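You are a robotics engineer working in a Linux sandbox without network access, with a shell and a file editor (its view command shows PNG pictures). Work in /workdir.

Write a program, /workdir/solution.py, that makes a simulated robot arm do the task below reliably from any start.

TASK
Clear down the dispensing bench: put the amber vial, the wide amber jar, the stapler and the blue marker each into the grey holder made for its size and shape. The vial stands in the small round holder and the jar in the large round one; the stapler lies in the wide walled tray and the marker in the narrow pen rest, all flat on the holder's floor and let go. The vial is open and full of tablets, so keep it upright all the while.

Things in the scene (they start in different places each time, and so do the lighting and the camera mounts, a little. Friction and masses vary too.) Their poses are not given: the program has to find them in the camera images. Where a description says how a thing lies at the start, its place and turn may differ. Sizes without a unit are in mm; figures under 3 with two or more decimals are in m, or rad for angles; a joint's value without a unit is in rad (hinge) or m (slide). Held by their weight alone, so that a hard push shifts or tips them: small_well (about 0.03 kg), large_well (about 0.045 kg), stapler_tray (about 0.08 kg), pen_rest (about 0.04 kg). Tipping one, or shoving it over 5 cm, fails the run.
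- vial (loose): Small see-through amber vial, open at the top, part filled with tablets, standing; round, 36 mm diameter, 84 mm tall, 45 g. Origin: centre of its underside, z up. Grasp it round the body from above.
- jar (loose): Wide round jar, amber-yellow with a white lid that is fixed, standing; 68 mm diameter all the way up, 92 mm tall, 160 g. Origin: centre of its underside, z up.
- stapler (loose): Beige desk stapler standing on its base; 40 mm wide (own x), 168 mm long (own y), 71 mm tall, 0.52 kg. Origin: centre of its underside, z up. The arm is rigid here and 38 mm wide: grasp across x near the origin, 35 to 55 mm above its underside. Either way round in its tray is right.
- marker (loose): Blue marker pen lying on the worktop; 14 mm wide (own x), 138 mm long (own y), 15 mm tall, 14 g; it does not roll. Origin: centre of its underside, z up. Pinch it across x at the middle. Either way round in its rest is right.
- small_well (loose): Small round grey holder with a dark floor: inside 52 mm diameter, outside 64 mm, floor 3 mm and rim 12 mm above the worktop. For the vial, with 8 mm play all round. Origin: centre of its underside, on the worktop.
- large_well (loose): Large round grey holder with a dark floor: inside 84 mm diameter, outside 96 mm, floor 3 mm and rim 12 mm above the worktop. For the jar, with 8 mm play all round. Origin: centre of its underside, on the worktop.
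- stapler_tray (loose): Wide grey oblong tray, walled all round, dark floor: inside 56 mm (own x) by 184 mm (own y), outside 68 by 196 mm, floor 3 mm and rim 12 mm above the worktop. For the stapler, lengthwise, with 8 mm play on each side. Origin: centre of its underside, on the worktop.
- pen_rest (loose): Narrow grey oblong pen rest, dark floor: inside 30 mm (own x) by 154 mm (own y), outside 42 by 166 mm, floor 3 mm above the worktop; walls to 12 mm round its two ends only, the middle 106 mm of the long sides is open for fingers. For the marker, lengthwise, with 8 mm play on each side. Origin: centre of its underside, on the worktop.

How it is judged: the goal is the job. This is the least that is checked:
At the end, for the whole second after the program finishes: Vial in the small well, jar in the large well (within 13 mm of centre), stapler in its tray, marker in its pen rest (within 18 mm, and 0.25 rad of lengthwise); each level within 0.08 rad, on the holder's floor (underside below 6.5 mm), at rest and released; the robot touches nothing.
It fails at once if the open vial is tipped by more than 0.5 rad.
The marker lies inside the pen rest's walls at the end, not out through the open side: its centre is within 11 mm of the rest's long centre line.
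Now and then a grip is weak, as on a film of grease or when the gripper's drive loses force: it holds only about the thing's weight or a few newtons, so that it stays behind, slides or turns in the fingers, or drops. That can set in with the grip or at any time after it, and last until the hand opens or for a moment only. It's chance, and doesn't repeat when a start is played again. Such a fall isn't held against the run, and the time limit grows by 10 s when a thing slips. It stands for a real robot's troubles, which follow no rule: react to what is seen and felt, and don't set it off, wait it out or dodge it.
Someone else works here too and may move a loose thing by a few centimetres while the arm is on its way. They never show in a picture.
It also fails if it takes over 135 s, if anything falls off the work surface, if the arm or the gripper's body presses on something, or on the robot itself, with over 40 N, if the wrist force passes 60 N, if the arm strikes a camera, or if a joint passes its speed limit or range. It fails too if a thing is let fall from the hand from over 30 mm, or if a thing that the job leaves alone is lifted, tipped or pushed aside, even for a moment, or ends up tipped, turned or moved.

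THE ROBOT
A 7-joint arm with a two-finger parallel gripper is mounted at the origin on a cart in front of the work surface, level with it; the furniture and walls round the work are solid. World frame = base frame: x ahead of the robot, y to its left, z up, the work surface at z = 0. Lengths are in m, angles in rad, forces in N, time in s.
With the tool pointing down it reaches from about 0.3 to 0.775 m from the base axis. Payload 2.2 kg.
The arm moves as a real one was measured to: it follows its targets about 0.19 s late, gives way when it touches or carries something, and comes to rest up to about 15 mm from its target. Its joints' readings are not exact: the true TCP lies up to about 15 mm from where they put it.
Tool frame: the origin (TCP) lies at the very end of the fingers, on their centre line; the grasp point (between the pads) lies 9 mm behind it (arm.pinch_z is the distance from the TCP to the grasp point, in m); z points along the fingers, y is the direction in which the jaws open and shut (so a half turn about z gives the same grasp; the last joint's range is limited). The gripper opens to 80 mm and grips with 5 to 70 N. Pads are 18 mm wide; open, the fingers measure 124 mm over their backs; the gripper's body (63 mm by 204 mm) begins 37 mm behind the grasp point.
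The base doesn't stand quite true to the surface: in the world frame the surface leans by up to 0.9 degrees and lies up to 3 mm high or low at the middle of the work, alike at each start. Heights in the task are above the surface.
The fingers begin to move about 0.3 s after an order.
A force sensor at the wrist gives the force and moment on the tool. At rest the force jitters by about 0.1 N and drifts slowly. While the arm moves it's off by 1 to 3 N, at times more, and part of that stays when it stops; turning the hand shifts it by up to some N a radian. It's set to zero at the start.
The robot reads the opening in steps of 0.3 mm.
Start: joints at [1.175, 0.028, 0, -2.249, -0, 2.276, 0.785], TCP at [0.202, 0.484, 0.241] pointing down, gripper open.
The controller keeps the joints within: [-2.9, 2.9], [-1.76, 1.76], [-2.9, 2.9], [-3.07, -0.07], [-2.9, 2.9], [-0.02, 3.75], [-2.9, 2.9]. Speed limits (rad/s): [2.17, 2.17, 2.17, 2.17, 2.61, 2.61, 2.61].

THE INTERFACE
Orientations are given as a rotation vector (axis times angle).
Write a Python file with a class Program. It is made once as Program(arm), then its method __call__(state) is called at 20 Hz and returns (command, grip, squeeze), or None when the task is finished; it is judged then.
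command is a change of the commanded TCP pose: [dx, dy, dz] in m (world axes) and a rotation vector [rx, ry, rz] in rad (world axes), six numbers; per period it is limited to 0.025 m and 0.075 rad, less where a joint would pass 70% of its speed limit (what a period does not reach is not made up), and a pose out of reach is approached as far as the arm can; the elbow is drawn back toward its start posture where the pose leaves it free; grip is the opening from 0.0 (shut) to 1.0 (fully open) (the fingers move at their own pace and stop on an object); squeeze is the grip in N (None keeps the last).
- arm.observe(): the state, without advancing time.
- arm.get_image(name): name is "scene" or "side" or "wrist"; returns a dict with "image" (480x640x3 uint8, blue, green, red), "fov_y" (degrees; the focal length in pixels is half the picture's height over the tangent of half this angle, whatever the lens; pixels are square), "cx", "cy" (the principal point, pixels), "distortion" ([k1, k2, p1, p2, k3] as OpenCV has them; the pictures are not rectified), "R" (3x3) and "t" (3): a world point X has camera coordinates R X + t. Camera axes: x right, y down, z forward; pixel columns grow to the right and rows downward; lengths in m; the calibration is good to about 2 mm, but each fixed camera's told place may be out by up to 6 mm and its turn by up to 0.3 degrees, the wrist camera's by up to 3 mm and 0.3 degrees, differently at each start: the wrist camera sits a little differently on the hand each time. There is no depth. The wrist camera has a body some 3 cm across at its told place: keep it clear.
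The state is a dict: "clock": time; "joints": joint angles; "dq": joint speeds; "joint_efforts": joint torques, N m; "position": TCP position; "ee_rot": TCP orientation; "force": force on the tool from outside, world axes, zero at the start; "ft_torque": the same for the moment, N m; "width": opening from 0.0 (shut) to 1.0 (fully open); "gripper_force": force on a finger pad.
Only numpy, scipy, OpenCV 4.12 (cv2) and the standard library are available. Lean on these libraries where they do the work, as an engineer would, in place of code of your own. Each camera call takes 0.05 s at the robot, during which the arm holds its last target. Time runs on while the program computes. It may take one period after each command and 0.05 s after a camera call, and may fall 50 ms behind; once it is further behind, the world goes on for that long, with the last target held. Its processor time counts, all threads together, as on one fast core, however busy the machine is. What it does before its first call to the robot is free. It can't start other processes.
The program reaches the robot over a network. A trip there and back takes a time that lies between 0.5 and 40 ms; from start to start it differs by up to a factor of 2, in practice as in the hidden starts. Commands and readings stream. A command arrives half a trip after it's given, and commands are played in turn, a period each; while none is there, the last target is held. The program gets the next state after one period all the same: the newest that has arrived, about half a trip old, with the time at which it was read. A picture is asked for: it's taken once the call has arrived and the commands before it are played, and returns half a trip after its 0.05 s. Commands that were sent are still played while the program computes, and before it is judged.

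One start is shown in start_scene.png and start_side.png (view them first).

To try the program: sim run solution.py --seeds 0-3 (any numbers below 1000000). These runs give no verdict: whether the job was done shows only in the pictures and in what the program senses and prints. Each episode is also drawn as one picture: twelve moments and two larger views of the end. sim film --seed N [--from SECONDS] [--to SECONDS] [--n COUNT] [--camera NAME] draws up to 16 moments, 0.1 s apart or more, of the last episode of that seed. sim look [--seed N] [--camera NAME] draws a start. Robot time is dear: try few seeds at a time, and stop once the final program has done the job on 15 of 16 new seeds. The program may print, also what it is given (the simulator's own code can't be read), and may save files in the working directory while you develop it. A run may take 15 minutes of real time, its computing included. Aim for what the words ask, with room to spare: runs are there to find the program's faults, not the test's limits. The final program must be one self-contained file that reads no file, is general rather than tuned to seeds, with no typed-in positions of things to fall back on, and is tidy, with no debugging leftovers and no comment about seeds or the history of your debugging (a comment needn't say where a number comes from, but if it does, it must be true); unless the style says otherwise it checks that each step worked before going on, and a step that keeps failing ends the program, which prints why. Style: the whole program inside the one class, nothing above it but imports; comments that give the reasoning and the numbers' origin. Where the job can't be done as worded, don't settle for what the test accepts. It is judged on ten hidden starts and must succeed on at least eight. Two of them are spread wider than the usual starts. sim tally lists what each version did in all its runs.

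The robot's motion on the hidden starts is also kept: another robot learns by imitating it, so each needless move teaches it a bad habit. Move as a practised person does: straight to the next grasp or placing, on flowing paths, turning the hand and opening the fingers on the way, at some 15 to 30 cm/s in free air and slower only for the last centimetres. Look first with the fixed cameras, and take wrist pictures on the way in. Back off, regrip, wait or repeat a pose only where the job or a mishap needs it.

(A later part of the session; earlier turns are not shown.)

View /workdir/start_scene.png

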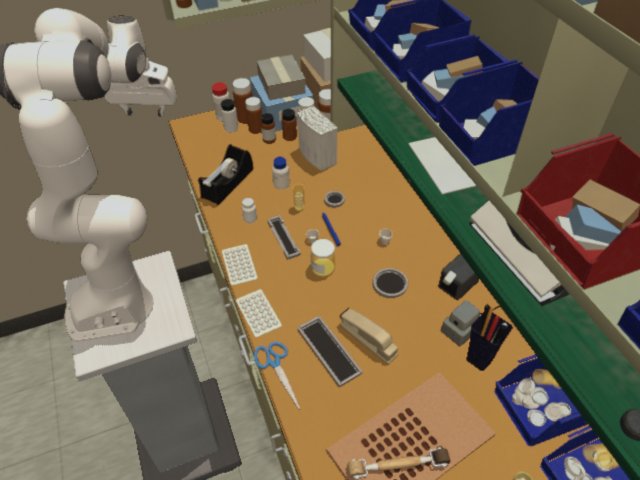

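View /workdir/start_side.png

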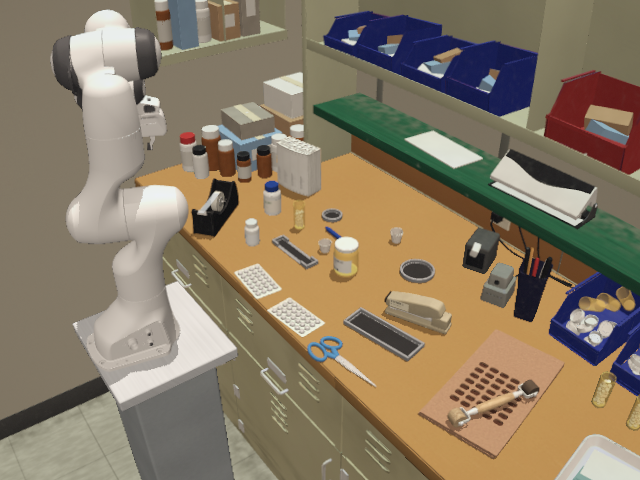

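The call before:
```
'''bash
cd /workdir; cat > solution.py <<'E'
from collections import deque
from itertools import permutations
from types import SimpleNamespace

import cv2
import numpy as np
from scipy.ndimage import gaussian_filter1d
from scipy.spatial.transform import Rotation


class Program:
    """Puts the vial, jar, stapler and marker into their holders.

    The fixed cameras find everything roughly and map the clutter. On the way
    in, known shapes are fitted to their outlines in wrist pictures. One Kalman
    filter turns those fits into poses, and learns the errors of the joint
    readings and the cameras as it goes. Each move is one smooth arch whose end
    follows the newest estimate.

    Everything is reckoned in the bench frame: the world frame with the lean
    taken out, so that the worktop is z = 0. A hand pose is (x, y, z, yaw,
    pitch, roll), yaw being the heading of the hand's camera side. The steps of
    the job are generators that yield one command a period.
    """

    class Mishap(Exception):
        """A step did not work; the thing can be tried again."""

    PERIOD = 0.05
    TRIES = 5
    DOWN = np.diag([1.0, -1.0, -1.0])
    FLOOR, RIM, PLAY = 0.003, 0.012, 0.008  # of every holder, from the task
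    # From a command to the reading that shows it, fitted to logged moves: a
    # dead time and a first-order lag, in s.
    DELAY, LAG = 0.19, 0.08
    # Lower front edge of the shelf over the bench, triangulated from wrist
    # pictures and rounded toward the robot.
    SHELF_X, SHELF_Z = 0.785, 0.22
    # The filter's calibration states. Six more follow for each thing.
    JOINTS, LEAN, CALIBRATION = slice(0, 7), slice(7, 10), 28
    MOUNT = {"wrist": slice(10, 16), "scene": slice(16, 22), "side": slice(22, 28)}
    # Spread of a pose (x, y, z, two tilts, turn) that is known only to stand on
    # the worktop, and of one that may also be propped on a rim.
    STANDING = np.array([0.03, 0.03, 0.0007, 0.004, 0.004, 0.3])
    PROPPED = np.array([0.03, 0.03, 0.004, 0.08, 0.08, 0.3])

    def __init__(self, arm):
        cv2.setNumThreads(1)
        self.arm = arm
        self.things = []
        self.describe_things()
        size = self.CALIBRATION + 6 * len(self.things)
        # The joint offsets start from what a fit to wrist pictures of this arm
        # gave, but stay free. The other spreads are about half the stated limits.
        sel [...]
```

View /workdir/a.png

```text
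0 0.75 0.77++0.78++0.71++0.74++ 0.70 0.73 0.80 0.72 3558 jar[(16,12),(14,12)] mar[(-7,12),(-16,12)] sta[(8,12),(24,12)] via[(20,12),(30,12)]
1 0.73 0.84++0.85++0.80++0.81++ 0.89 0.75 0.89 0.78 3519 jar[(-5,12),(30,12)] via[(7,12),(30,12)] mar[(-9,12),(30,12)] sta[(-14,12),(27,12)]
2 0.73 0.71++0.80++0.70++0.76++ 0.89 0.71 0.90 0.86 3583 via[(18,12),(-1,12)] jar[(27,12),(28,12)] sta[(-27,12),(30,12)] mar[(17,12),(-5,12)]
3 0.78 0.84++0.78++0.75++0.74++ 0.90 0.70 0.81 0.77 3479 jar[(8,12),(26,12)] mar[(15,12),(-16,12)] via[(18,12),(30,12)] sta[(4,12),(-5,12)]
4 0.74 0.85++0.80++0.73++0.74++ 0.87 0.69 0.75 0.78 3450 jar[(9,12),(20,12)] mar[(-19,12),(18,12)] sta[(-3,12),(-15,12)] via[(18,12),(30,12)]
5 0.77 0.85++0.85++0.77++0.74++ 0.87 0.78 0.83 0.76 3396 jar[(14,12),(30,12)] sta[(15,12),(30,12)] via[(20,12),(7,12)] mar[(-7,12),(-4,12)]
6 0.73 0.83++0.77++0.73++0.73++ 0.88 0.57 0.84 0.70 3548 via[(9,12),(4,12)] jar[(27,12),(15,12)] sta[(-18,12),(21,12)] mar[(18,12),(8,12)]
7 0.75 0.85++0.80++0.81++0.78++ 0.72 0.59 0.78 0.73 3517 jar[(12,12),(30,12)] via[(4,12),(30,12)] mar[(9,12),(-8,12)] sta[(-12,12),(30,12)]
8 0.73 0.75++0.79++0.71++0.73++ 0.84 0.60 0.69 0.83 3460 jar[(-12,12),(18,12)] mar[(-11,12),(30,12)] via[(18,12),(30,12)] sta[(-18,12),(11,12)]
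9 0.74 0.82++0.82++0.69++0.73++ 0.86 0.72 0.81 0.75 3480 via[(-5,12),(30,12)] mar[(-4,12),(-4,12)] jar[(27,12),(30,12)] sta[(-20,12),(-12,12)]
10 0.72 0.78++0.67++0.78++0.64++ 0.80 0.82 0.78 0.98 3589 jar[(-8,12),(24,12)] sta[(8,12),(16,12)] via[(22,12),(24,12)] mar[(30,12),(-11,12)]
11 0.73 0.67++0.78++0.78++0.72++ 0.90 0.74 0.80 0.92 3581 sta[(8,12),(21,12)] mar[(24,12),(30,12)] jar[(27,12),(30,12)] via[(4,12),(24,12)]
12 0.71 0.75++0.81++0.76++0.83++ 0.89 0.67 0.85 0.81 3460 jar[(9,12),(11,12)] sta[(20,12),(21,12)] via[(19,12),(30,12)] mar[(-2,12),(-9,12)]
13 0.70 0.85++0.80++0.77++0.83++ 0.91 0.67 0.82 0.86 3561 jar[(30,12),(14,12)] sta[(1,12),(17,12)] via[(20,12),(30,12)] mar[(30,12),(30,12)]
14 0.67 0.76++0.84++0.73++0.75++ 0.71 0.85 0.78 0.90 3567 via[(1,12),(30,12)] sta[(8,12),(12,12)] jar[(18,12),(30,12)] mar[(17,12),(-7,12)]
15 0.74 0.79++0.84++0.78++0.76++ 0.90 0.56 0.63 0.92 3565 via[(10,12),(13,12)] sta[(-18,12),(30,12)] mar[(16,12),(30,12)] jar[(27,12),(30,12)]
16 0.75 0.83++0.83++0.75++0.76++ 0.74 0.76 0.88 0.82 3497 jar[(10,12),(30,12)] sta[(7,12),(30,12)] via[(22,12),(24,12)] mar[(5,12),(-10,12)]
17 0.71 0.82++0.85++0.76++0.76++ 0.73 0.77 0.81 0.96 3504 sta[(11,12),(30,12)] mar[(-17,12),(15,12)] via[(16,12),(23,12)] jar[(30,12),(30,12)]
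18 0.72 0.81++0.82++0.74++0.71++ 0.71 0.73 0.77 0.73 3546 via[(20,12),(15,12)] jar[(6,12),(30,12)] sta[(-22,12),(17,12)] mar[(-5,12),(-4,12)]
19 0.72 0.80++0.85++0.84++0.50++ 0.81 0.63 0.79 0.99 3624 jar[(19,12),(30,12)] mar[(21,12),(-2,12)] via[(20,12),(4,12)] sta[(-18,12),(30,12)]
20 0.72 0.78++0.78++0.76++0.67++ 0.88 0.75 0.85 1.09 3668 jar[(27,12),(24,12)] sta[(-4,12),(30,12)] mar[(30,12),(-4,12)] via[(19,12),(4,12)]
21 0.66 0.64++0.79++0.75++0.72++ 0.92 0.74 0.79 0.87 3453 sta[(18,12),(9,12)] jar[(27,12),(12,12)] mar[(30,12),(-1,12)] via[(20,12),(7,12)]
22 0.76 0.85++0.78++0.76++0.76++ 0.79 0.69 0.72 0.81 3502 via[(17,12),(-1,12)] mar[(5,12),(30,12)] jar[(7,12),(30,12)] sta[(-30,12),(30,12)]
23 0.76 0.84++0.86++0.73++0.80++ 0.86 0.76 0.81 0.60 3511 mar[(-19,12),(-20,12)] via[(-11,12),(22,12)] jar[(30,12),(30,12)] sta[(18,12),(23,12)]
```

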